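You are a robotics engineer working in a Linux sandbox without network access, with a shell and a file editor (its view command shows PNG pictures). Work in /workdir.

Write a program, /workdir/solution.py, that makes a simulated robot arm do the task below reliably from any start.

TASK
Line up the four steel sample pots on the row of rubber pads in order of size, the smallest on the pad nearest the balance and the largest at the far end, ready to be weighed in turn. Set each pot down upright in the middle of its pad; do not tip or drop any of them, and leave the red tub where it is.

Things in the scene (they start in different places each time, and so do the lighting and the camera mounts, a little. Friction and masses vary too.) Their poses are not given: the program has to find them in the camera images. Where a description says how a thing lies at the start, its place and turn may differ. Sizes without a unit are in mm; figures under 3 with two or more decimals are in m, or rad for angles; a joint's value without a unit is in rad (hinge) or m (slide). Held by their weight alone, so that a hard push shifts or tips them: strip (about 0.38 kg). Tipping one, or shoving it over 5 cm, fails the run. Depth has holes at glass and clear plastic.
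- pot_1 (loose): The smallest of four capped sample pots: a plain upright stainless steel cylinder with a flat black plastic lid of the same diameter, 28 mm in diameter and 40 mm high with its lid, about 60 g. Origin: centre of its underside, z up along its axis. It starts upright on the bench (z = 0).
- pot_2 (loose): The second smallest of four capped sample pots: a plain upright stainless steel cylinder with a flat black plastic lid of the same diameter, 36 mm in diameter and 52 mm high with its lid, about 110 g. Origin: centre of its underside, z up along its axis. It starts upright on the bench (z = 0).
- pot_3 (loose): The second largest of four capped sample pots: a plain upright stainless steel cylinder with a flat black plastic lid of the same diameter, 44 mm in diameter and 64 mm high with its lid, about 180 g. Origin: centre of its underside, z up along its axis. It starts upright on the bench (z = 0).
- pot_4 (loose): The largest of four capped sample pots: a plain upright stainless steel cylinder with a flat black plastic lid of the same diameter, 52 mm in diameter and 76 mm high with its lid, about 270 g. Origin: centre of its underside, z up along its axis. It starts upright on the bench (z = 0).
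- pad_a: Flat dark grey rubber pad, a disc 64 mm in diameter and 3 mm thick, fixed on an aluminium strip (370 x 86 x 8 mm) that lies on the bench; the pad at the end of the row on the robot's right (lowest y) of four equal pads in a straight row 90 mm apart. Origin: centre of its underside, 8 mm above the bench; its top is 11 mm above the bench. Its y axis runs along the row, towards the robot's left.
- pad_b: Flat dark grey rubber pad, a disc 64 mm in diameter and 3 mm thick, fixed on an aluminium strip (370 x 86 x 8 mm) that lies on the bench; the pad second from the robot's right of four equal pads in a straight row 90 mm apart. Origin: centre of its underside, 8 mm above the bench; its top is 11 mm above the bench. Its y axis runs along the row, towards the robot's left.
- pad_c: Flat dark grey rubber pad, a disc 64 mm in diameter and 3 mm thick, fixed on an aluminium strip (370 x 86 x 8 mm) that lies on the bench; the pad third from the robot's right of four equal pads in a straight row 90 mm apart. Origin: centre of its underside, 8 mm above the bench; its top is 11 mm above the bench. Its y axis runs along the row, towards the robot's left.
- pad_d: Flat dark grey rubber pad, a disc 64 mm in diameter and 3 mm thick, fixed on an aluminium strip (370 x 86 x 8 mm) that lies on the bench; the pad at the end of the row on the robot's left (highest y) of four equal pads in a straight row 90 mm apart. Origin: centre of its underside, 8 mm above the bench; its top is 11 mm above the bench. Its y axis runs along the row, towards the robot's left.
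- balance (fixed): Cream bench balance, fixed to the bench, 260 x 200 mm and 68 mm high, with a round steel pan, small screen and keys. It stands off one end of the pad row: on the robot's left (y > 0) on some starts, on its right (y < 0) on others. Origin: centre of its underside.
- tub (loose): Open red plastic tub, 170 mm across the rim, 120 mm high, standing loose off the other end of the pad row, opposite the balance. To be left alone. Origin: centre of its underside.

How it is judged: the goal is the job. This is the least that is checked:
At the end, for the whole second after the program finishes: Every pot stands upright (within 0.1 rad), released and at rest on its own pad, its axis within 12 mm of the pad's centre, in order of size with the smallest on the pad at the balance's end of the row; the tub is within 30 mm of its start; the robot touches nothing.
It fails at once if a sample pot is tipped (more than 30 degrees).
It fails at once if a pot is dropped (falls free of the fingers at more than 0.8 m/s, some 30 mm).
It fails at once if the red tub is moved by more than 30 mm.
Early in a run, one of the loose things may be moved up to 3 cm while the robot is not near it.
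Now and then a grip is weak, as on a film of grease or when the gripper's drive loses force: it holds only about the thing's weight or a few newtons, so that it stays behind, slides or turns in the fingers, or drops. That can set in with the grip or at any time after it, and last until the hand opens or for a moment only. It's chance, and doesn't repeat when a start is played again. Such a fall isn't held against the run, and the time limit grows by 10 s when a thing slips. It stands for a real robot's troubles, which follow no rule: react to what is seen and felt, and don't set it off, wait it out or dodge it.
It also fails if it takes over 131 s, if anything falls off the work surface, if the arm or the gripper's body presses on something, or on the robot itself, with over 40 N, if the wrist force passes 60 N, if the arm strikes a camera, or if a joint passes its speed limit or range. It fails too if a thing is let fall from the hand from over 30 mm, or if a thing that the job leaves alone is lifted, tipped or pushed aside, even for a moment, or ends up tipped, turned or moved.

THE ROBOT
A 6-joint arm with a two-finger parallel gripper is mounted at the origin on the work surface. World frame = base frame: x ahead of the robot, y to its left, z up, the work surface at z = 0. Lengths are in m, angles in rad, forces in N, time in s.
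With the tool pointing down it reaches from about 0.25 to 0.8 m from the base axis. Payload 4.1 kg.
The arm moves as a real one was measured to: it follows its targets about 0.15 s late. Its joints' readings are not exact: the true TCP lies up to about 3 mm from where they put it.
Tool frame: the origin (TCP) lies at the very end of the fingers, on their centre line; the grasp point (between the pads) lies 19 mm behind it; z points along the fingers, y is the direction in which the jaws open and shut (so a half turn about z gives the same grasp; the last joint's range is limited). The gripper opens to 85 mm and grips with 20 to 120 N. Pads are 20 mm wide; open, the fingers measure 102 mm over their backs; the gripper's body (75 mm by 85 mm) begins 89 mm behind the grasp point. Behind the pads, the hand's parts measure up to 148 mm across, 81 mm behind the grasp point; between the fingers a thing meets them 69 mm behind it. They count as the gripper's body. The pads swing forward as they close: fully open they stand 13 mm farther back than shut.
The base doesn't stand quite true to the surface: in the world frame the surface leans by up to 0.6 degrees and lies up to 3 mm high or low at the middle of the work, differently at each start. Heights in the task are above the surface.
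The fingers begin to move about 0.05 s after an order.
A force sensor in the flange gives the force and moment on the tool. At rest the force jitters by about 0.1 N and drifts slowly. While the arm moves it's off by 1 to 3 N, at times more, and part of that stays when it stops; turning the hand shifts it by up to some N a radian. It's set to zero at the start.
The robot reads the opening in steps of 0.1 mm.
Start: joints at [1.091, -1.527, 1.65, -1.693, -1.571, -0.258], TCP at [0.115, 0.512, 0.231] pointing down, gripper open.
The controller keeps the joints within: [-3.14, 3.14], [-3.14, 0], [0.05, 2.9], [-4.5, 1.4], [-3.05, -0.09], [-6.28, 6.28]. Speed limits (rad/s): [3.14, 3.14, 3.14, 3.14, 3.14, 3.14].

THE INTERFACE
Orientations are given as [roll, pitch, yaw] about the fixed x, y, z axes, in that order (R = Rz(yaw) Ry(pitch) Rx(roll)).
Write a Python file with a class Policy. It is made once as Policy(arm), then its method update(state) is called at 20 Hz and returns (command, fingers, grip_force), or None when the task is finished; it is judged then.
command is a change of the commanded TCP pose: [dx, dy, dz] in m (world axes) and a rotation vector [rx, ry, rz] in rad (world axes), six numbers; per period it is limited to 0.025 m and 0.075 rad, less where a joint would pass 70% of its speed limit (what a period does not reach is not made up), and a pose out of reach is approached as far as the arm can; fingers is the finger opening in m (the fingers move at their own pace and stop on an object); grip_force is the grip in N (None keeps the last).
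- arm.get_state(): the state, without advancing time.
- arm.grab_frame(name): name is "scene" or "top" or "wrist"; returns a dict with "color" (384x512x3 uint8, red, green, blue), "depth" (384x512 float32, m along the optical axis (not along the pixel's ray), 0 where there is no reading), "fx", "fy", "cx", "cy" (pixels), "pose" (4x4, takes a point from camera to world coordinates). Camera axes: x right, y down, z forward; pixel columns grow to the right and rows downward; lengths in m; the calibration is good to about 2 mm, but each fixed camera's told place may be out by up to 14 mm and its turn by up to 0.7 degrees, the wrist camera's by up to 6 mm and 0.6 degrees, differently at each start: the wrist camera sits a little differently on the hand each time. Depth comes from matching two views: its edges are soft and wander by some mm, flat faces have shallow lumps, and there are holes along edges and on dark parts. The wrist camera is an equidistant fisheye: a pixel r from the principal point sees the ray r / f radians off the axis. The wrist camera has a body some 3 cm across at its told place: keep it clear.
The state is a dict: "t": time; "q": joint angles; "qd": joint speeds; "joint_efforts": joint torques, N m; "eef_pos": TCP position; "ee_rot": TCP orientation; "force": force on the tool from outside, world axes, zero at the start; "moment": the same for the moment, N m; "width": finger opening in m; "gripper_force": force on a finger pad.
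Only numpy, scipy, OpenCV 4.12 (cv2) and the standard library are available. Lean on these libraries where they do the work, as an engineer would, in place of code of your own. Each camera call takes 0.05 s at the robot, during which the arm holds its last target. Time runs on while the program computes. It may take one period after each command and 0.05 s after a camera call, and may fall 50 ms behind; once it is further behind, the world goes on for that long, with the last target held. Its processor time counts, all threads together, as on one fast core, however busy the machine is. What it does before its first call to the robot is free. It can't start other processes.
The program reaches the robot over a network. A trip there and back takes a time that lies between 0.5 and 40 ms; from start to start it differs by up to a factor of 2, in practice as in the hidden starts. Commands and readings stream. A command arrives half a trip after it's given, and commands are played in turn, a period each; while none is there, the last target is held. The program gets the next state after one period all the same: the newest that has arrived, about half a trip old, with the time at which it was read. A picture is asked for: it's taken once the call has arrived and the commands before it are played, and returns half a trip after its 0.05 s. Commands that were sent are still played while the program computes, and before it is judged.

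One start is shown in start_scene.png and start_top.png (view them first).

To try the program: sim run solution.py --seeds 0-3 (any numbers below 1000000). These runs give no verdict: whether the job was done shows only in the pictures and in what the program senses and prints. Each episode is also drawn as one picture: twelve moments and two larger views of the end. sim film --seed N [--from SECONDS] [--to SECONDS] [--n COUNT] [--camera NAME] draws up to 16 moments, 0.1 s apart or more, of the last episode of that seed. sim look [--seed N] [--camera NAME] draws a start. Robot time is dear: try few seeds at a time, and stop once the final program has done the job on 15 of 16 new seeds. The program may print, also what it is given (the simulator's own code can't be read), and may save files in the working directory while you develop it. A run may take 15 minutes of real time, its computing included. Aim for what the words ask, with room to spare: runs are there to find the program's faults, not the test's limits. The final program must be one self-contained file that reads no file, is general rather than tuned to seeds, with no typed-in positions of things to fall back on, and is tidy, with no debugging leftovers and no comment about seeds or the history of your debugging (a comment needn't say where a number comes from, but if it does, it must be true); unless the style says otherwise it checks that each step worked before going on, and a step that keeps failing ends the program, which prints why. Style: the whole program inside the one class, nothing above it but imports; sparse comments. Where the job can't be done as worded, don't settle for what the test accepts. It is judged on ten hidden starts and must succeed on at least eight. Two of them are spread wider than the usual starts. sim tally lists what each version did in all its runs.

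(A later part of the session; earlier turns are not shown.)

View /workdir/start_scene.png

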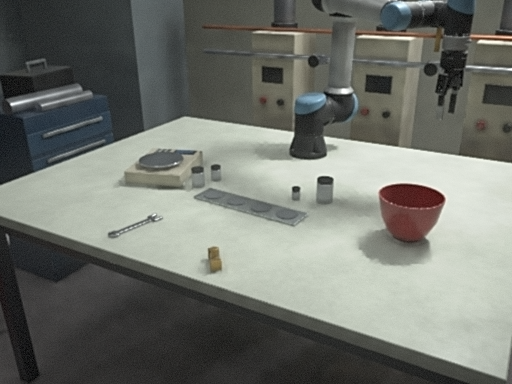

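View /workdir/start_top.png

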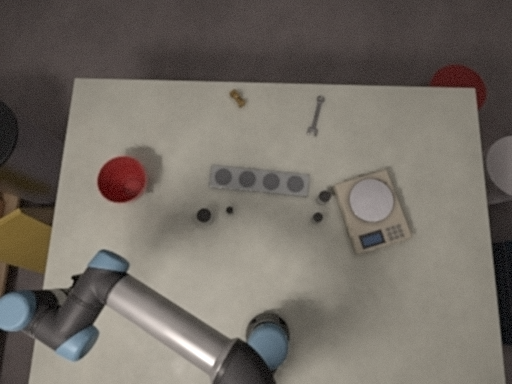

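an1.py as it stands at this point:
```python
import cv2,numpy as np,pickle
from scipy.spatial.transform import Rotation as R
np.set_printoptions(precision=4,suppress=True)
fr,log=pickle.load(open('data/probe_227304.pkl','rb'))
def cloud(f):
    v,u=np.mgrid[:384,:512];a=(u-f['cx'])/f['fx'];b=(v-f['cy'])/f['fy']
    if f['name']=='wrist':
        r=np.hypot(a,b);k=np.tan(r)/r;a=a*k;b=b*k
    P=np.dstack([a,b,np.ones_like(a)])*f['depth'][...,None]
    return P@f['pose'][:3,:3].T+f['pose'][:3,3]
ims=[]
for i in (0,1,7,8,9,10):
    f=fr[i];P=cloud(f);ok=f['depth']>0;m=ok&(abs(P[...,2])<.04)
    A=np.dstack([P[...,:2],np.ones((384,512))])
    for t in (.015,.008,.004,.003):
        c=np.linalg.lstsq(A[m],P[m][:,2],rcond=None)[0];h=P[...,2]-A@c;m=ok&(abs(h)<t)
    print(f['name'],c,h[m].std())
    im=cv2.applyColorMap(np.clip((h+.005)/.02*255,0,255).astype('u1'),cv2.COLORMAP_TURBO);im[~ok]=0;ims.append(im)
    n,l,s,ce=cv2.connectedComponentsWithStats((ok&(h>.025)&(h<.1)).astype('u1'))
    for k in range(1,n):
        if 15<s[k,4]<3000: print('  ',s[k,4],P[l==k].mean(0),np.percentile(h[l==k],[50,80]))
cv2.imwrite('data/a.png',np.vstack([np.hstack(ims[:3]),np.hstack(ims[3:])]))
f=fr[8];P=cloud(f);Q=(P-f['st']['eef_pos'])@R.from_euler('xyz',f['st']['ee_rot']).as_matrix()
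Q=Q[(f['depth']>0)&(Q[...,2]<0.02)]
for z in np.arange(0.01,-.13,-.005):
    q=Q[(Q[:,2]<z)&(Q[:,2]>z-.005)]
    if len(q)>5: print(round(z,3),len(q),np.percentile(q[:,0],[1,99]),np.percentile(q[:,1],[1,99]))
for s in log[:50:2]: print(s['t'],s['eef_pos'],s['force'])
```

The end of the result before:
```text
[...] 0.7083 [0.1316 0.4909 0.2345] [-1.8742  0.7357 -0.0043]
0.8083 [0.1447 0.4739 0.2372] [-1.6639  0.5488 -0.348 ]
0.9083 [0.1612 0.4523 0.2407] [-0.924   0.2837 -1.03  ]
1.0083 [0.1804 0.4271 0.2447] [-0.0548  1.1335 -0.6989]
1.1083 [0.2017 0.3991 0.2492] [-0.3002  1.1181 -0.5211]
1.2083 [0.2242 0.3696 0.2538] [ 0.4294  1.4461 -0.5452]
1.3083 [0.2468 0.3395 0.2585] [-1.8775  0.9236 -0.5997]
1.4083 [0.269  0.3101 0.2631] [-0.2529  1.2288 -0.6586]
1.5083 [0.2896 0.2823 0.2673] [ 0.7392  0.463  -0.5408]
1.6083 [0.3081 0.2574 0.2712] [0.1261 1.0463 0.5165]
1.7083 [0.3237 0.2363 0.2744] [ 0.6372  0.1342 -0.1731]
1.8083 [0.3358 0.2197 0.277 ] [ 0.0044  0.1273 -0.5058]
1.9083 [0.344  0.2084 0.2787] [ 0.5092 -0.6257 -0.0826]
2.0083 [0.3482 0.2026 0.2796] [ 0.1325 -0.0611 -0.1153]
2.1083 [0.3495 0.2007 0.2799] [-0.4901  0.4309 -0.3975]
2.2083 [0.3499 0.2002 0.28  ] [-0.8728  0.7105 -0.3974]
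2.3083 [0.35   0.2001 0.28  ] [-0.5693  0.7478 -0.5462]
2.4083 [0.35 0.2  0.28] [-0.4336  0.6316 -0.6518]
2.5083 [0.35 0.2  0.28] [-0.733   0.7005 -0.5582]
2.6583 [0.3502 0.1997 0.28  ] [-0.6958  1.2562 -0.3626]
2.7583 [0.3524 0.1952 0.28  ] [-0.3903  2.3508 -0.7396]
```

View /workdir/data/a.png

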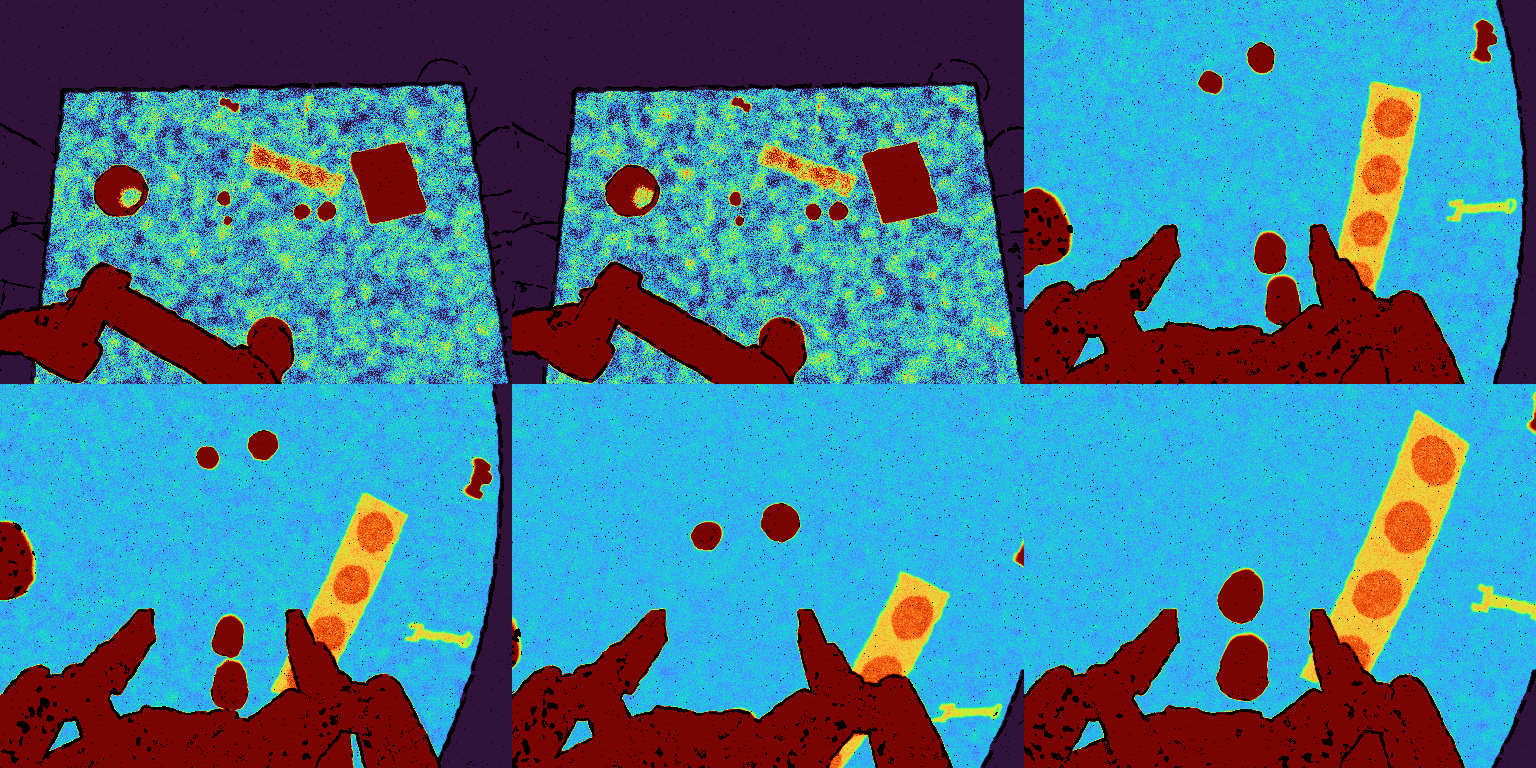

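```bash
cd /workdir; cat > solution.py <<'E'
from types import SimpleNamespace

import cv2
import numpy as np
from scipy import ndimage, optimize, sparse
from scipy.sparse.csgraph import dijkstra
from scipy.spatial.transform import Rotation


class Policy:
    """Lines the sample pots up on the pads, the smallest nearest the balance.

    Poses are (x, y, z, yaw) with the tool pointing down; heights are above the bench.
    """

    RADIUS = np.array([0.014, 0.018, 0.022, 0.026])
    HEIGHT = np.array([0.040, 0.052, 0.064, 0.076])
    OVERLAP = np.array([0.030, 0.034, 0.035, 0.035])  # fingertips below the lid
    PAD_RADIUS, PAD_TOP = 0.032, 0.011
    PAD_STATIONS = np.array([-0.135, -0.045, 0.045, 0.135])
    STRIP_SIZE = np.array([0.370, 0.086])
    TUB_HEIGHT, BALANCE_HEIGHT = 0.120, 0.068

    PERIOD, DEADLINE = 0.05, 131.0
    REACH = (0.27, 0.77)
    TRAVEL_Z, SURVEY_Z = 0.15, 0.22
    LOW_CARRY, HIGH_CARRY = 0.018, 0.100
    FULL_OPEN, JAW_GAP, GRIP_FORCE = 0.085, 0.009, 40.0
    TOUCH_FORCE, BUMP_FORCE = 5.0, 12.0
    TOLERANCE, MAX_TRIES = 0.004, 5
    TURN_LENGTH = 0.1  # metres of carrying that take as long as a radian of turning
    CELL, MAP_ORIGIN, MAP_SHAPE = 0.0025, np.array([-0.1, -0.8]), (440, 640)

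    class Failure(Exception):
        pass

    def __init__(self, arm):
        self.arm = arm
        self.state = self.pose = self.rotation = None
        self.fingers = self.FULL_OPEN
        self.rays = {}
        self.mount_error = np.eye(4)
        self.camera_in_tool = None
        self.top_shift = np.zeros(3)
        self.plane = np.zeros(3)
        self.row = None  # x, y and heading towards the largest pot's pad
        self.pots = {}
        self.clutter = np.zeros(self.MAP_SHAPE, np.float32)
        self.job = self.run()

    def update(self, state):
        self.state = state
        try:
            command = next(self.job, None)
        except self.Failure as reason:
            print(f"Stopped: {reason}")
            return None
        return None if command is None else (command, self.fingers, self.GRIP_FORCE)

    # The job

    def run(self):
        self.adopt_measured_pose()
        yield from self.survey()
        tries = np.zeros(4, int)
        while True:
            if not self.misplaced():
                yield from self.inspect_row()
                if not self.misplaced():
                    print("All four pots stand on their pads.")
                    return
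            self.map_tub(self.take_view("top"))
            plan = self.choose_plan()
            tries[plan.pot] += 1
            if tries[plan.pot] > self.MAX_TRIES:
                raise self.Failure(f"pot {plan.pot + 1} is not on its pad after {self.MAX_TRIES} tries")
            if self.state["t"] > self.DEADLINE - 10:
                raise self.Failure("no time left to move another pot")
            yield from self.transfer(plan)

    def survey(self):
        top = self.take_view("top", count=5)
        self.row = self.find_strip(top)
        if self.row is None:
            raise self.Failure("the top camera does not see the strip")
        balance = self.find_balance(top)
        if self.to_row(balance.mean(axis=0))[0] > 0:
            self.row[2] += np.pi
        rough_centre = self.row[:2].copy()
        yield from self.calibrate()
        self.top_shift[:2] = self.row[:2] - rough_centre

        for spot in self.dark_spots(top) + self.top_shift[:2]:
            known = any(np.linalg.norm(spot - pot.xy) < 0.02 for pot in self.pots.values())
            if len(self.pots) < 4 and not known:
                self.observe((yield from self.look_at(spot, self.pose[3], self.SURVEY_Z)))
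        if len(self.pots) < 4:
            raise self.Failure(f"only {len(self.pots)} of the four pots were found")
        self.map_clutter(top, balance)

    def transfer(self, plan):
        i = plan.pot
        self.fingers = self.opening(i)
        yield from self.locate_pot(i, plan.path[0, 2])
        if i not in self.misplaced():
            return
        plan = self.plan_carry(i, self.LOW_CARRY) or self.plan_carry(i, plan.lift)
        if plan is None:
            return
        if (yield from self.grasp(i, plan.path[0, 2])):
            yield from self.carry(plan)
            self.pots[i].xy = self.pose[:2].copy()
        yield from self.set_fingers(self.opening(i))
        yield from self.move([*self.pose[:2], self.TRAVEL_Z, self.pose[3]], settle=False)
        yield from self.locate_pot(i, self.pose[3])

    def locate_pot(self, i, yaw):
        for turn, z in ((0, self.TRAVEL_Z), (np.pi / 2, self.SURVEY_Z)):
            view = yield from self.look_at(self.pots[i].xy, yaw - np.sign(yaw) * turn, z)
            if i in self.observe(view):
                return
        raise self.Failure(f"pot {i + 1} is not seen standing where it was")

    def inspect_row(self):
        yaw = self.nearest_yaw(self.row[2] + np.pi / 2)
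        seen = self.observe((yield from self.look_at(self.row[:2], yaw, self.TRAVEL_Z)))
        for i in set(range(4)) - set(seen):
            yield from self.locate_pot(i, yaw)

    def grasp(self, i, yaw):
        pot = self.pots[i]
        lid_z = self.bench(pot.xy) + pot.base + self.HEIGHT[i]
        yield from self.move([*pot.xy, self.TRAVEL_Z, yaw], settle=False)
        yield from self.move([*pot.xy, lid_z + 0.015, yaw])
        seen = self.find_pots(self.take_view("wrist")).get(i)
        if seen and np.linalg.norm(seen.xy - pot.xy) > self.JAW_GAP / 2:
            print(f"Pot {i + 1} is not under the hand; looking again.")
            return False
        if (yield from self.lower(self.hold_z(i, pot.xy, pot.base), 0.07, self.BUMP_FORCE)):
            print(f"The fingers met something beside pot {i + 1}.")
            return False
        yield from self.set_fingers(2 * self.RADIUS[i] - 0.010)
        if not self.width_fits(i) or self.lid_in_hand(i) is None:
            print(f"The grip missed pot {i + 1}.")
            return False
        return True

    def carry(self, plan):
        """Takes the gripped pot along the plan and stands it down, early if it slips."""
        i = plan.pot
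        gripped = self.lid_in_hand(i)
        route = np.array([[x, y, self.hold_z(i, (x, y), plan.lift), yaw] for x, y, yaw in plan.path])
        yield from self.move(route[0], speed=0.06)
        rest_force = self.state["force"]
        for k, pose in enumerate(route):
            if k % 3 == 0 and self.slipped(i, gripped):
                print(f"Pot {i + 1} slipped; standing it down for a new grip.")
                break
            if np.linalg.norm(self.state["force"] - rest_force) > self.BUMP_FORCE:
                print(f"Pot {i + 1} met something; standing it down.")
                break
            yield self.step(pose)
        while k > 0 and self.support(i, self.pose[:2]) is None and self.width_fits(i):
            k -= 1
            yield self.step(route[k])
        yield from self.settle()

        xy = self.pose[:2]
        floor = self.hold_z(i, xy, self.support(i, xy) or 0.0)
        lid = self.lid_in_hand(i)
        if lid is None or gripped is None:
            sunk = 0.0 if self.width_fits(i) else np.inf
        else:
            sunk = max(lid.depth - gripped.depth, 0.0)
        floor = min(floor + sunk, self.pose[2])
        if floor + 0.007 < self.pose[2]:
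            yield from self.lower(floor + 0.005, 0.06, self.BUMP_FORCE)
        yield from self.lower(floor - 0.005, 0.010, self.TOUCH_FORCE)

    def slipped(self, i, gripped):
        lid = self.lid_in_hand(i) or self.lid_in_hand(i)
        if lid is None or gripped is None or not self.width_fits(i):
            return True
        return abs(lid.depth - gripped.depth) > 0.003 or abs(lid.slope - gripped.slope) > 0.2

    # Geometry

    def bench(self, xy):
        return self.plane @ [xy[0], xy[1], 1.0]

    def pads(self, row=None):
        x, y, heading = self.row if row is None else row
        return [x, y] + np.outer(self.PAD_STATIONS, [np.cos(heading), np.sin(heading)])

    def to_row(self, xy):
        c, s = np.cos(self.row[2]), np.sin(self.row[2])
        return (xy - self.row[:2]) @ np.array([[c, -s], [s, c]])

    def strip_distance(self, xy):
        return np.max(np.abs(self.to_row(xy)) - self.STRIP_SIZE / 2, axis=-1)

    def support(self, i, xy):
        """Height at which pot i would stand at xy, or None where it would lean on an edge."""
        if np.linalg.norm(xy - self.pads()[i]) < self.PAD_RADIUS - 0.010:
            return self.PAD_TOP
        return 0.0 if self.strip_distance(xy) > self.RADIUS[i] + 0.004 else None

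    def misplaced(self):
        return [i for i, pad in enumerate(self.pads())
                if np.linalg.norm(self.pots[i].xy - pad) > self.TOLERANCE]

    def opening(self, i):
        return 2 * (self.RADIUS[i] + self.JAW_GAP)

    def width_fits(self, i):
        return abs(self.state["width"] - 2 * self.RADIUS[i]) < 0.004

    def hold_z(self, i, xy, base):
        """TCP z when pot i is held with its underside at the given height."""
        swing = 0.013 * (2 * self.RADIUS[i] / self.FULL_OPEN) ** 2.5
        return self.bench(xy) + base + self.HEIGHT[i] - self.OVERLAP[i] - swing

    def nearest_yaw(self, yaw):
        options = (yaw % np.pi) - np.array([0, np.pi])
        return options[np.argmin(np.abs(options - self.pose[3]))]

    # Motion

    def adopt_measured_pose(self):
        self.rotation = Rotation.from_euler("xyz", self.state["ee_rot"])
        yaw = self.state["ee_rot"][2]
        if self.pose is not None:
            yaw = np.unwrap([self.pose[3], yaw])[1]
        self.pose = np.array([*self.state["eef_pos"], yaw])

    def step(self, pose):
        rotation = Rotation.from_euler("xyz", [np.pi, 0, pose[3]])
        command = np.r_[pose[:3] - self.pose[:3], (rotation * self.rotation.inv()).as_rotvec()]
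        self.pose, self.rotation = np.array(pose, float), rotation
        return command

    def wait(self, periods):
        for _ in range(periods):
            yield np.zeros(6)

    def settle(self):
        yield from self.wait(5)
        for _ in range(15):
            if np.abs(self.state["qd"]).max() < 0.005:
                return
            yield from self.wait(1)

    def glide(self, goal, speed):
        start, change = self.pose, np.array(goal) - self.pose
        duration = np.pi / 2 * max(np.linalg.norm(change[:3]) / speed, abs(change[3]) / 1.4, 0.2)
        for phase in np.linspace(0, np.pi, int(duration / self.PERIOD) + 2)[1:]:
            yield self.step(start + change * (1 - np.cos(phase)) / 2)

    def move(self, goal, speed=0.32, settle=True):
        yield from self.glide(goal, speed)
        if not settle:
            return
        for _ in range(3):
            yield from self.settle()
            if np.linalg.norm(self.state["eef_pos"] - goal[:3]) < 0.001:
                return
            self.adopt_measured_pose()
            yield from self.glide(goal, speed)
        raise self.Failure(f"the arm cannot reach {np.round(goal, 3)}")

    def lower(self, z, speed, force_limit):
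        """Goes down to z; stops and returns True on contact."""
        rest_force = self.state["force"][2]
        levels = np.linspace(self.pose[2], z, int(abs(self.pose[2] - z) / speed / self.PERIOD) + 2)
        for level in np.r_[levels[1:], [z] * 5]:
            yield self.step(np.array([*self.pose[:2], level, self.pose[3]]))
            if self.state["force"][2] - rest_force > force_limit:
                yield self.step(np.array([*self.pose[:2], self.state["eef_pos"][2], self.pose[3]]))
                yield from self.wait(3)
                return True
        return False

    def set_fingers(self, width):
        while self.fingers != width:
            self.fingers = float(np.clip(width, self.fingers - 0.003, self.fingers + 0.003))
            yield from self.wait(1)
        for _ in range(10):
            before = self.state["width"]
            yield from self.wait(3)
            if abs(self.state["width"] - before) < 0.0003:
                return

    def look_at(self, xy, yaw, z):
        """Puts the wrist camera over xy and returns its view."""
        tcp = xy - Rotation.from_euler("xyz", [np.pi, 0, yaw]).apply(self.camera_in_tool[:3, 3])[:2]
        tcp *= np.clip(np.linalg.norm(tcp), *self.REACH) / np.linalg.norm(tcp)
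        yield from self.move(np.array([*tcp, z, yaw]))
        return self.take_view("wrist")

    # Cameras

    def tool_matrix(self):
        state = self.arm.get_state()
        tool = np.eye(4)
        tool[:3, :3] = Rotation.from_euler("xyz", state["ee_rot"]).as_matrix()
        tool[:3, 3] = state["eef_pos"]
        return tool

    def pixel_rays(self, name, frame):
        if name not in self.rays:
            v, u = np.indices(frame["depth"].shape)
            a, b = (u - frame["cx"]) / frame["fx"], (v - frame["cy"]) / frame["fy"]
            angle = np.hypot(a, b) + 1e-9
            stretch = np.tan(angle) / angle if name == "wrist" else 1.0
            self.rays[name] = np.dstack([a * stretch, b * stretch, np.ones_like(a)]).astype(np.float32)
        return self.rays[name]

    @staticmethod
    def disc(size):
        return cv2.getStructuringElement(cv2.MORPH_ELLIPSE, (size, size))

    def blobs(self, mask, close=1, open_=1):
        mask = cv2.morphologyEx(mask.astype(np.uint8), cv2.MORPH_CLOSE, self.disc(close))
        mask = cv2.morphologyEx(mask, cv2.MORPH_OPEN, self.disc(open_))
        return list(ndimage.value_indices(ndimage.label(mask)[0], ignore_value=0).values())

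    def take_view(self, name, count=1):
        frames = [self.arm.grab_frame(name) for _ in range(count)]
        frame = frames[0]
        depths = np.array([f["depth"] for f in frames])
        depth = depths.sum(axis=0) / np.maximum((depths > 0).sum(axis=0), 1).astype(np.float32)
        colour = np.mean([f["color"] for f in frames], axis=0, dtype=np.float32)
        pose = np.array(frame["pose"])
        if name == "wrist":
            pose = pose @ self.mount_error
        else:
            pose[:3, 3] += self.top_shift
        rays = cv2.transform(self.pixel_rays(name, frame), pose[:3, :3])
        points = rays * depth[..., None] + pose[:3, 3].astype(np.float32)

        sample = points[::6, ::6][depth[::6, ::6] > 0].astype(float)
        basis = np.c_[sample[:, :2], np.ones(len(sample))]
        plane = self.plane
        for band in (0.035, 0.015, 0.008, 0.004, 0.003, 0.003):
            near = np.abs(sample[:, 2] - basis @ plane) < band
            plane = np.linalg.lstsq(basis[near], sample[near, 2], rcond=None)[0]
        height = points @ np.float32([-plane[0], -plane[1], 1]) - np.float32(plane[2])
        height[depth == 0] = np.nan

        hand = (points[..., 2] > self.pose[2]) & (depth > 0) if name == "wrist" else np.zeros_like(depth)
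        hidden = cv2.dilate(hand.astype(np.uint8), self.disc(7), borderValue=1) > 0
        return SimpleNamespace(frame=frame, pose=pose, rays=rays, points=points, plane=plane, height=height,
                               colour=colour, grey=cv2.cvtColor(colour, cv2.COLOR_RGB2GRAY), hidden=hidden)

    @staticmethod
    def at_height(view, pixels, height):
        """Where the pixels' rays cross the given height, as xy."""
        normal = np.array([-view.plane[0], -view.plane[1], 1.0])
        eye, rays = view.pose[:3, 3], view.rays[pixels]
        return eye[:2] + rays[:, :2] * ((view.plane[2] + height - eye @ normal) / (rays @ normal))[:, None]

    @staticmethod
    def lift_to(view, xy, height):
        return np.concatenate([xy, (xy @ view.plane[:2] + view.plane[2] + height)[..., None]], axis=-1)

    def project(self, view, xy, height):
        """Wrist image coordinates of points at the given height."""
        local = (self.lift_to(view, xy, height) - view.pose[:3, 3]) @ view.pose[:3, :3]
        side = np.hypot(local[..., 0], local[..., 1]) + 1e-12
        scale = np.arctan2(side, local[..., 2]) / side
        f = view.frame
        return (np.float32(f["cx"] + f["fx"] * scale * local[..., 0]),
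                np.float32(f["cy"] + f["fy"] * scale * local[..., 1]))

    def fit_circle(self, view, centre, height, radius):
        """Refines the centre of a level disc from its outline in the colour image."""
        angles = np.linspace(0, 2 * np.pi, 60, endpoint=False)
        spokes = np.c_[np.cos(angles), np.sin(angles)]
        covered = (view.hidden | (view.height > height + 0.012)).astype(np.uint8)
        for reach in (0.007, 0.004):
            radii = radius + np.linspace(-reach, reach, 41)
            u, v = self.project(view, centre + spokes[:, None] * radii[:, None], height)
            profiles = cv2.remap(view.grey, u, v, cv2.INTER_LINEAR)
            slope = ndimage.gaussian_filter1d(profiles, 2.5, axis=1, order=1, mode="nearest")
            blocked = cv2.remap(covered, u, v, cv2.INTER_NEAREST, borderValue=1).any(axis=1)
            if blocked.mean() > 0.5:
                return None
            edge = (centre + spokes * radii[np.abs(slope).argmax(axis=1), None])[~blocked]
            fit = optimize.least_squares(
                lambda p: np.r_[np.linalg.norm(edge - p[:2], axis=1) - p[2], p[2] - radius],
                [*centre, radius], loss="cauchy", f_scale=0.0005)
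            centre = fit.x[:2]
        sound = np.sum(np.abs(fit.fun) < 0.001) > len(angles) / 2 and abs(fit.x[2] - radius) < 0.002
        return centre if sound else None

    # Finding things

    def find_strip(self, view):
        for blob in self.blobs((view.height > 0.0045) & (view.height < 0.016), close=3, open_=9):
            box = cv2.boxPoints(cv2.minAreaRect(np.float32(self.at_height(view, blob, 0.008))))
            sides = sorted([box[1] - box[0], box[2] - box[1]], key=np.linalg.norm, reverse=True)
            if np.all(np.abs(np.linalg.norm(sides, axis=1) - self.STRIP_SIZE) < [0.05, 0.03]):
                heading = np.arctan2(sides[0][1], sides[0][0])
                if self.row is not None:
                    heading = np.unwrap([self.row[2], heading], period=np.pi)[1]
                return np.array([*box.mean(axis=0), heading], float)
        return None

    def find_pads(self, view, row):
        found = {k: self.fit_circle(view, pad, self.PAD_TOP - 0.001, self.PAD_RADIUS)
                 for k, pad in enumerate(self.pads(row))}
        return {k: xy for k, xy in found.items() if xy is not None}

    def find_balance(self, view):
        """Corners of the balance's outline."""
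        blobs = self.blobs((view.height > 0.025) & (view.height < 0.085), close=3, open_=21)
        if not blobs:
            raise self.Failure("the top camera does not see the balance")
        blob = max(blobs, key=lambda b: len(b[0]))
        xy = view.points[blob][np.isfinite(view.height[blob]), :2]
        return cv2.boxPoints(cv2.minAreaRect(xy))

    def dark_spots(self, view):
        """Places in the top view that may be pots, likeliest first."""
        raised = (view.height > 0.022) & (view.height < 0.09)
        bench_grey = np.median(view.grey[np.abs(view.height) < 0.004])
        spots = []
        for darkness in (0.65, np.inf):
            for blob in self.blobs(raised & (view.grey < darkness * bench_grey), open_=3):
                xy = view.points[blob][:, :2].mean(axis=0)
                tint = np.ptp(view.colour[blob].mean(axis=0)) / view.grey[blob].mean()
                if xy[0] > 0 and self.REACH[0] - 0.04 < np.linalg.norm(xy) < self.REACH[1] and len(blob[0]) < 700:
                    spots.append((darkness, tint, *xy))
        return np.reshape(sorted(spots), (-1, 4))[:, 2:]

    def find_pots(self, view):
        """Upright pots in a wrist view, told apart by the height and size of their lids."""
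        found = {}
        for level in (*self.HEIGHT, self.HEIGHT[-1] + self.PAD_TOP):
            for blob in self.blobs(np.abs(view.height - level) < 0.005, close=5, open_=7):
                if view.hidden[blob].any():
                    continue
                top = np.nanmedian(view.height[blob])
                xy = self.at_height(view, blob, top)
                centre = xy.mean(axis=0)
                base = self.PAD_TOP if self.strip_distance(centre) < 0 else 0.0
                i = int(np.argmin(np.abs(self.HEIGHT + base - top)))
                misfit = np.abs(2 * np.sqrt(np.abs(np.linalg.eigvalsh(np.cov(xy.T)))) - self.RADIUS[i]).max()
                tint = np.ptp(view.colour[blob].mean(axis=0)) / (view.grey[blob].mean() + 20)
                if misfit > 0.005 or abs(self.HEIGHT[i] + base - top) > 0.005 or tint > 0.3:
                    continue
                if i not in found or misfit < found[i].misfit:
                    outline = self.fit_circle(view, centre, self.HEIGHT[i] + base, self.RADIUS[i])
                    found[i] = SimpleNamespace(xy=centre if outline is None else outline, base=base, misfit=misfit)
        return found

    def observe(self, view):
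        """Updates the row and the pots from a wrist view; returns the pots it shows."""
        pads = self.find_pads(view, self.row)
        if len(pads) < 2:
            strip = self.find_strip(view)
            pads = {} if strip is None else self.find_pads(view, strip)
        if len(pads) >= 2:
            seen, before = np.array(list(pads.values())), self.row
            self.row = optimize.least_squares(
                lambda row: np.r_[(self.pads(row)[list(pads)] - seen).ravel(), 0.05 * (row[2] - before[2])],
                before).x
        pots = self.find_pots(view)
        self.pots.update(pots)
        return pots

    def lid_in_hand(self, i):
        """Depth along the fingers and slope of the held lid, or None if none is there."""
        frame = self.arm.grab_frame("wrist")
        depth = frame["depth"][::2, ::2]
        points = cv2.transform(self.rays["wrist"][::2, ::2] * depth[..., None], self.camera_in_tool[:3])
        x, y, z = points[depth > 0].T
        lid = (np.abs(x) < 0.65 * self.RADIUS[i]) & (np.abs(y) < 0.5 * self.RADIUS[i]) & (z > -0.055) & (z < 0)
        if lid.sum() < 15:
            return None
        slope, middle = np.polyfit(x[lid], z[lid], 1)
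        return SimpleNamespace(depth=middle, slope=slope)

    def calibrate(self):
        """Fits the wrist camera's mounting, the bench plane and the row to several views of the pads."""
        told = np.linalg.inv(self.tool_matrix()) @ self.arm.grab_frame("wrist")["pose"]
        self.camera_in_tool = told
        across = self.row[2] % np.pi - np.pi / 2
        left = np.array([-np.sin(across), np.cos(across)])
        stations = [(0.07, 0, self.SURVEY_Z), (-0.07, 0, self.TRAVEL_Z), (0, np.pi, self.SURVEY_Z)]
        views = []
        for offset, turn, z in stations:
            for extra in (0.0, 0.05, 0.1):
                view = yield from self.look_at(self.row[:2] + offset * left, across + turn, z + extra)
                strip = self.find_strip(view)
                pads = {} if strip is None else self.find_pads(view, strip)
                if len(pads) >= 3:
                    break
            else:
                raise self.Failure("the wrist camera does not find the pads")
            self.row = strip
            seen = np.array(list(pads.values()))
            around = view.pose[:2, 3] + 0.15 * np.array([[1, 0], [0, 1], [-1, 0], [0, -1]])
            marks = np.r_[self.lift_to(view, seen, 0.0), self.lift_to(view, around, 0.0)]
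            views.append((view.pose, list(pads), (marks - view.pose[:3, 3]) @ view.pose[:3, :3]))

        def mounting(p):
            error = np.eye(4)
            error[:3, :3], error[:3, 3] = Rotation.from_rotvec(p[:3]).as_matrix(), p[3:6]
            return error

        def residuals(p):
            row, plane = p[6:9], p[9:]
            terms = [p[:3] / 0.006, p[3:6] / 0.003, [plane @ [*row[:2], 1] / 0.003]]
            for pose, pads, marks in views:
                camera = pose @ mounting(p)
                world = marks @ camera[:3, :3].T + camera[:3, 3]
                terms.append((world[:len(pads), :2] - self.pads(row)[pads]).ravel() / 0.0005)
                terms.append((world[:, 2] - world[:, :2] @ plane[:2] - plane[2]) / 0.0005)
            return np.concatenate(terms)

        fit = optimize.least_squares(residuals, np.r_[np.zeros(6), self.row, np.zeros(3)], x_scale=0.01)
        if np.sqrt(np.mean(fit.fun ** 2)) > 5:
            raise self.Failure("the wrist camera's views of the pads disagree")
        self.mount_error, self.row, self.plane = mounting(fit.x), fit.x[6:9], fit.x[9:]
        self.camera_in_tool = told @ self.mount_error
        self.observe(self.take_view("wrist"))

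    # Obstacles and routes

    def cells(self, xy):
        return np.clip(np.rint((xy - self.MAP_ORIGIN) / self.CELL), 0, np.subtract(self.MAP_SHAPE, 1)).astype(np.int32)

    def mark(self, xy, height):
        layer = np.zeros_like(self.clutter)
        np.maximum.at(layer, tuple(self.cells(xy).T), height)
        self.clutter = np.maximum(self.clutter, cv2.dilate(layer, self.disc(5)))

    def map_tub(self, top):
        red = (top.colour[..., 0] > 1.5 * top.colour[..., 1:].max(axis=-1)) & (np.abs(top.height - 0.06) < 0.08)
        for blob in self.blobs(red, close=5, open_=9):
            self.mark(self.at_height(top, blob, self.TUB_HEIGHT) + top.pose[:2, 3] * 0, self.TUB_HEIGHT)

    def map_clutter(self, top, balance):
        """Maps all but the pots from the top view that was taken before the calibration."""
        top.pose[:3, 3] += self.top_shift
        raised = (top.height > 0.018) & (top.height < self.TUB_HEIGHT)
        xy = top.points[raised][:, :2] + self.top_shift[:2]
        apart = np.all([np.linalg.norm(xy - pot.xy, axis=1) > 0.075 for pot in self.pots.values()], axis=0)
        self.mark(xy[apart], top.height[raised][apart])
        outline = np.zeros(self.MAP_SHAPE, np.uint8)
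        cv2.fillConvexPoly(outline, self.cells(balance + self.top_shift[:2])[:, ::-1].copy(), 1)
        self.mark(np.argwhere(outline) * self.CELL + self.MAP_ORIGIN, self.BALANCE_HEIGHT)
        self.map_tub(top)

    def clearance_function(self, i):
        """Gives the level gap between the other things and the hand holding pot i."""
        heights = self.clutter.copy()
        for j, pot in self.pots.items():
            if j != i:
                cv2.circle(heights, self.cells(pot.xy)[::-1].tolist(), round(self.RADIUS[j] / self.CELL),
                           float(self.HEIGHT[j] + pot.base), -1)

        def clearance(xy, yaw, base, width):
            tip = base + self.HEIGHT[i] - self.OVERLAP[i]
            jaw = np.stack([-np.sin(yaw), np.cos(yaw)], axis=-1)
            # Upright cylinders around the pot and the hand: offset along the jaws, radius, underside.
            parts = [(0, self.RADIUS[i], base), (width / 2 + 0.003, 0.012, tip),
                     (width / 2 + 0.006, 0.015, tip + 0.025), (width / 2 + 0.012, 0.020, tip + 0.042),
                     (0.054, 0.022, tip + 0.065), (0, 0.057, tip + 0.085)]
            gap = np.inf
            for offset, radius, underside in parts:
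                free = (heights < max(underside - 0.005, 0.001)).astype(np.uint8)
                distance = cv2.distanceTransform(free, cv2.DIST_L2, 5) * self.CELL
                for side in {offset, -offset}:
                    cell = self.cells(xy + side * jaw)
                    gap = np.minimum(gap, distance[cell[..., 0], cell[..., 1]] - radius)
            return gap

        return clearance

    def plan_carry(self, i, lift):
        """Cheapest (x, y, yaw) path from pot i to its pad at the given height, or None."""
        start, goal = self.pots[i].xy, self.pads()[i]
        pitch, yaws = 0.01, np.arange(12) * np.pi / 12
        low = np.floor((np.minimum(goal - start, 0) - 0.15) / pitch).astype(int)
        high = np.ceil((np.maximum(goal - start, 0) + 0.15) / pitch).astype(int)
        xy = start + pitch * np.moveaxis(np.mgrid[low[0]:high[0], low[1]:high[1]], 0, -1)
        clearance = self.clearance_function(i)

        def hazard(gap):
            return np.where(gap > 0.003, np.clip(1 - gap / 0.035, 0, 1) ** 2, np.inf)

        cost = 1 + 10 * hazard(clearance(xy[:, :, None], yaws, lift, 2 * self.RADIUS[i]))
        cost += 3 * (self.strip_distance(xy) < self.RADIUS[i] + 0.012)[..., None]
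        reach = np.linalg.norm(xy, axis=-1)
        cost[(reach < self.REACH[0] - 0.02) | (reach > self.REACH[1] + 0.03)] = np.inf
        grasp_cost = 2 * hazard(clearance(start, yaws, self.pots[i].base, self.opening(i)))
        grasp_cost += 0.02 * (1 + np.abs(np.sin(yaws - self.pose[3])))
        release_cost = 2 * hazard(clearance(goal, yaws, self.PAD_TOP, self.opening(i)))

        node = np.arange(cost.size).reshape(cost.shape)
        source = cost.size
        edges = [(np.full(len(yaws), source), node[tuple(-low)], grasp_cost)]
        cost[[0, -1]] = cost[:, [0, -1]] = np.inf
        for shift in ((1, 0, 0), (0, 1, 0), (1, 1, 0), (1, -1, 0), (0, 0, 1)):
            other = np.roll(node, shift, axis=(0, 1, 2))
            # Travel along the jaws is preferred: a slipping pot then stays between the pads.
            sideways = np.cos(yaws - np.arctan2(shift[1], shift[0])) ** 2
            length = yaws[1] * self.TURN_LENGTH if shift[2] else pitch * np.hypot(*shift[:2]) * (1 + 0.6 * sideways)
            edges.append((node.ravel(), other.ravel(), (length * (cost + cost.ravel()[other]) / 2).ravel()))
        tail, head, weight = map(np.concatenate, zip(*edges))
        usable = np.isfinite(weight)
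        graph = sparse.csr_matrix((weight[usable], (tail[usable], head[usable])), shape=(source + 1, source + 1))
        total, previous = dijkstra(graph, directed=False, indices=source, return_predecessors=True)

        ends = node[tuple(np.rint((goal - start) / pitch).astype(int) - low)]
        total = total[ends] + release_cost
        if not np.isfinite(total.min()):
            return None
        chain = [ends[total.argmin()]]
        while previous[chain[-1]] != source:
            chain.append(previous[chain[-1]])
        ix, iy, k = np.unravel_index(chain[::-1], cost.shape)
        yaw = np.unwrap(yaws[k], period=np.pi)
        path = np.c_[xy[ix, iy], yaw - yaw[0] + self.nearest_yaw(yaw[0])]
        path = np.r_[path[:max(len(path) - 1, 1)], [[*goal, path[-1, 2]]]]
        return SimpleNamespace(pot=i, lift=lift, path=self.smooth(path),
                               detour=total.min() - 1.3 * np.linalg.norm(goal - start))

    def smooth(self, path):
        """Resamples a path at one point per period, with rounded corners and gentle ends."""
        steps = np.linalg.norm(np.diff(path, axis=0) * [1, 1, self.TURN_LENGTH], axis=1)
        arc = np.r_[0, np.cumsum(steps)]
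        stations = np.arange(-6, arc[-1] / 0.005 + 7) * 0.005
        points = np.transpose([np.interp(stations, arc, column) for column in path.T])
        return ndimage.gaussian_filter1d(points, 2, axis=0, mode="nearest", radius=6)

    def choose_plan(self):
        for lift in (self.LOW_CARRY, self.HIGH_CARRY):
            plans = [plan for i in self.misplaced() if (plan := self.plan_carry(i, lift))]
            if plans:
                return min(plans, key=lambda p: p.detour + 0.3 * np.linalg.norm(p.path[0, :2] - self.pose[:2]))
        raise self.Failure("no pot can be gripped and taken to its pad without touching something")
E
sed -i 's/ + top.pose\[:2, 3\] \* 0//' solution.py
cat > devtail.py <<'E'


import pickle, time, os
_Base = Policy
class _Arm:
    def __init__(s, arm, o): s.arm=arm; s.o=o
    def get_state(s): return s.arm.get_state()
    def grab_frame(s, n):
        f=s.arm.grab_frame(n)
        if s.o.keep: s.o.frames.append((n,f,s.arm.get_state()))
        return f
class Policy(_Base):
    def __init__(s, arm):
        s.frames=[]; s.log=[]; s.keep=True; s.lids=[]; s.plans=[]
        super().__init__(_Arm(arm,s))
    def P(s,*a): print('%6.2f'%s.state['t'],*a)
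    def update(s, st):
        try: r=super().update(st)
        except Exception:
            import traceback; print(traceback.format_exc()); r=None
        s.log.append((st,s.pose.copy(),s.fingers))
        if r is None:
            name='data/run_%06d.pkl'%(abs(s.frames[0][1]['pose'][0,3])*1e6)
            pickle.dump(dict(frames=s.frames,log=s.log,lids=s.lids,plans=s.plans,clutter=s.clutter,row=s.row,plane=s.plane,me=s.mount_error,cit=s.camera_in_tool),open(name,'wb'))
            s.P(name,'final mm',[np.round(np.linalg.norm(s.pots[i].xy-s.pads()[i])*1e3,1).item() for i in sorted(s.pots)])
        return r
    def calibrate(s):
        yield from super().calibrate()
        s.P('cal mm',np.round(s.mount_error[:3,3]*1e3,1),'deg',np.round(np.degrees(Rotation.from_matrix(s.mount_error[:3,:3]).as_rotvec()),2),'plane',np.round(s.plane,4),'row',np.round(s.row,3))
    def observe(s,v):
        r0=s.pads(); old={i:p.xy for i,p in s.pots.items()}
        r=super().observe(v)
        if VERBOSE: s.P(' obs row d',np.round(np.abs(s.pads()-r0).max()*1e3,1),{i+1:(np.round((p.xy-old[i])*1e3,1).tolist() if i in old else 'new') for i,p in r.items()})
        return r
    def lid_in_hand(s,i):
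        s.keep=len(s.lids)%12==0
        r=super().lid_in_hand(i); s.keep=True
        s.lids.append((s.state['t'],i,*((r.depth,r.slope) if r else (np.nan,np.nan)),s.state['width'],s.state['gripper_force']))
        return r
    def carry(s,plan):
        n=len(s.lids); t0=s.state['t']; w=s.state['width']; g=s.state['gripper_force']
        s.plans.append((plan.pot,plan.path,{i:p.xy for i,p in s.pots.items()}))
        yield from super().carry(plan)
        L=np.array(s.lids[n:])
        s.P('carry pot',plan.pot+1,'lift',plan.lift,'dur %.1f w %.1f g %.0f lid %.1f range %.1f slope range %.2f'%(s.state['t']-t0,w*1e3,g,L[0,2]*1e3,np.ptp(L[:,2])*1e3,np.ptp(L[:,3])),'touch',s.touched,'dz %.1f'%(1e3*(s.state['eef_pos'][2]-s.hold_z(plan.pot,s.pose[:2],s.PAD_TOP))))
    def lower(s,*a):
        s.touched=yield from super().lower(*a)
        return s.touched
    def transfer(s,plan):
        yield from super().transfer(plan)
        s.P('  pot',plan.pot+1,'err mm',np.round((s.pots[plan.pot].xy-s.pads()[plan.pot])*1e3,1))
E
cat > mk.sh <<'E'
cat solution.py devtail.py > dev.py; echo "VERBOSE=${1:-0}" >> dev.py
E
sh mk.sh 1
python3 - <<'E'
import pickle,numpy as np,time
from solution import Policy
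np.set_printoptions(precision=4,suppress=True)
fr,log=pickle.load(open('data/probe_227304.pkl','rb'))
class A:
    def grab_frame(s,n): return s.q.pop(0)
a=A();p=Policy(a);p.pose=np.array([.1,.5,.23,1.3])
a.q=fr[:3];top=p.take_view('top',3);p.row=p.find_strip(top);print(p.row);b=p.find_balance(top);print(b,p.dark_spots(top))
for f in fr[6:11]:
    a.q=[f];p.pose[:3]=f['st']['eef_pos'];t=time.time();v=p.take_view('wrist');t1=time.time()
    print(p.find_strip(v),p.find_pads(v,p.row),p.observe(v),t1-t,time.time()-t1)
p.map_clutter(top,b)
t=time.time();pl=p.choose_plan();print(pl.pot,pl.detour,pl.path[::5],time.time()-t)
E
```

```text
[ 0.6046 -0.1078  1.1888]
[[ 0.392  -0.3711]
 [ 0.4378 -0.5809]
 [ 0.6983 -0.5241]
 [ 0.6526 -0.3143]] [[ 0.4382 -0.2059]
 [ 0.4392 -0.123 ]
 [ 0.4956  0.1512]
 [ 0.4193  0.1415]
 [ 0.441  -0.4217]
 [ 0.5167  0.4234]
 [ 0.4379 -0.2063]
 [ 0.4389 -0.1201]
 [ 0.4976  0.1545]
 [ 0.4184  0.1434]
 [ 0.4589  0.571 ]
 [ 0.4781  0.4469]
 [ 0.4669  0.5802]
 [ 0.5239  0.4249]
 [ 0.4786  0.4623]]
None {2: array([ 0.6208, -0.0667]), 3: array([0.6542, 0.0166])} {0: namespace(xy=array([0.41  , 0.1365]), base=0.0, misfit=np.float64(0.0023308885839428573)), 1: namespace(xy=array([0.4875, 0.1512]), base=0.0, misfit=np.float64(0.0017319451071196035))} 0.02179694175720215 0.04782605171203613
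[ 0.6166 -0.0816  1.1909] {} {0: namespace(xy=array([0.4084, 0.1348]), base=0.0, misfit=np.float64(0.001416627214854126)), 1: namespace(xy=array([0.4855, 0.1498]), base=0.0, misfit=np.float64(0.0030781737096700953)), 2: namespace(xy=array([ 0.4353, -0.1264]), base=0.0, misfit=np.float64(0.0027383932595509836))} 0.006306171417236328 0.11268019676208496
None {3: array([0.6589, 0.024 ])} {0: namespace(xy=array([0.4091, 0.1348]), base=0.0, misfit=np.float64(0.0018350759875742188)), 1: namespace(xy=array([0.4863, 0.1498]), base=0.0, misfit=np.float64(0.002157645972546956)), 2: namespace(xy=array([ 0.436 , -0.1259]), base=0.0, misfit=np.float64(0.003034229107100883)), 3: namespace(xy=array([ 0.4361, -0.2095]), base=0.0, misfit=np.float64(0.0017092385679647812))} 0.006320953369140625 0.10540246963500977
None {} {0: namespace(xy=array([0.4112, 0.1358]), base=0.0, misfit=np.float64(0.0013063285831938758)), 1: namespace(xy=array([0.4885, 0.1506]), base=0.0, misfit=np.float64(0.001324703645877924))} 0.006170749664306641 0.05656576156616211
[ 0.619  -0.0769  1.1869] {} {2: namespace(xy=array([ 0.4359, -0.1266]), base=0.0, misfit=np.float64(0.00221623364540606)), 3: namespace(xy=array([ 0.4361, -0.2095]), base=0.0, misfit=np.float64(0.0012206080368273517))} 0.006272077560424805 0.09820103645324707
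2 0.22815281921789987 [[ 0.4359 -0.1266  1.5708]
 [ 0.4372 -0.1253  1.5708]
 [ 0.4504 -0.1133  1.5708]
 [ 0.4727 -0.1067  1.5708]
 [ 0.4962 -0.1032  1.5708]
 [ 0.5148 -0.0877  1.5708]
 [ 0.533  -0.0714  1.5708]
 [ 0.5561 -0.0667  1.5708]
 [ 0.5811 -0.0666  1.5708]
 [ 0.6058 -0.0667  1.5708]
 [ 0.62   -0.0668  1.5708]] 0.20945048332214355
```

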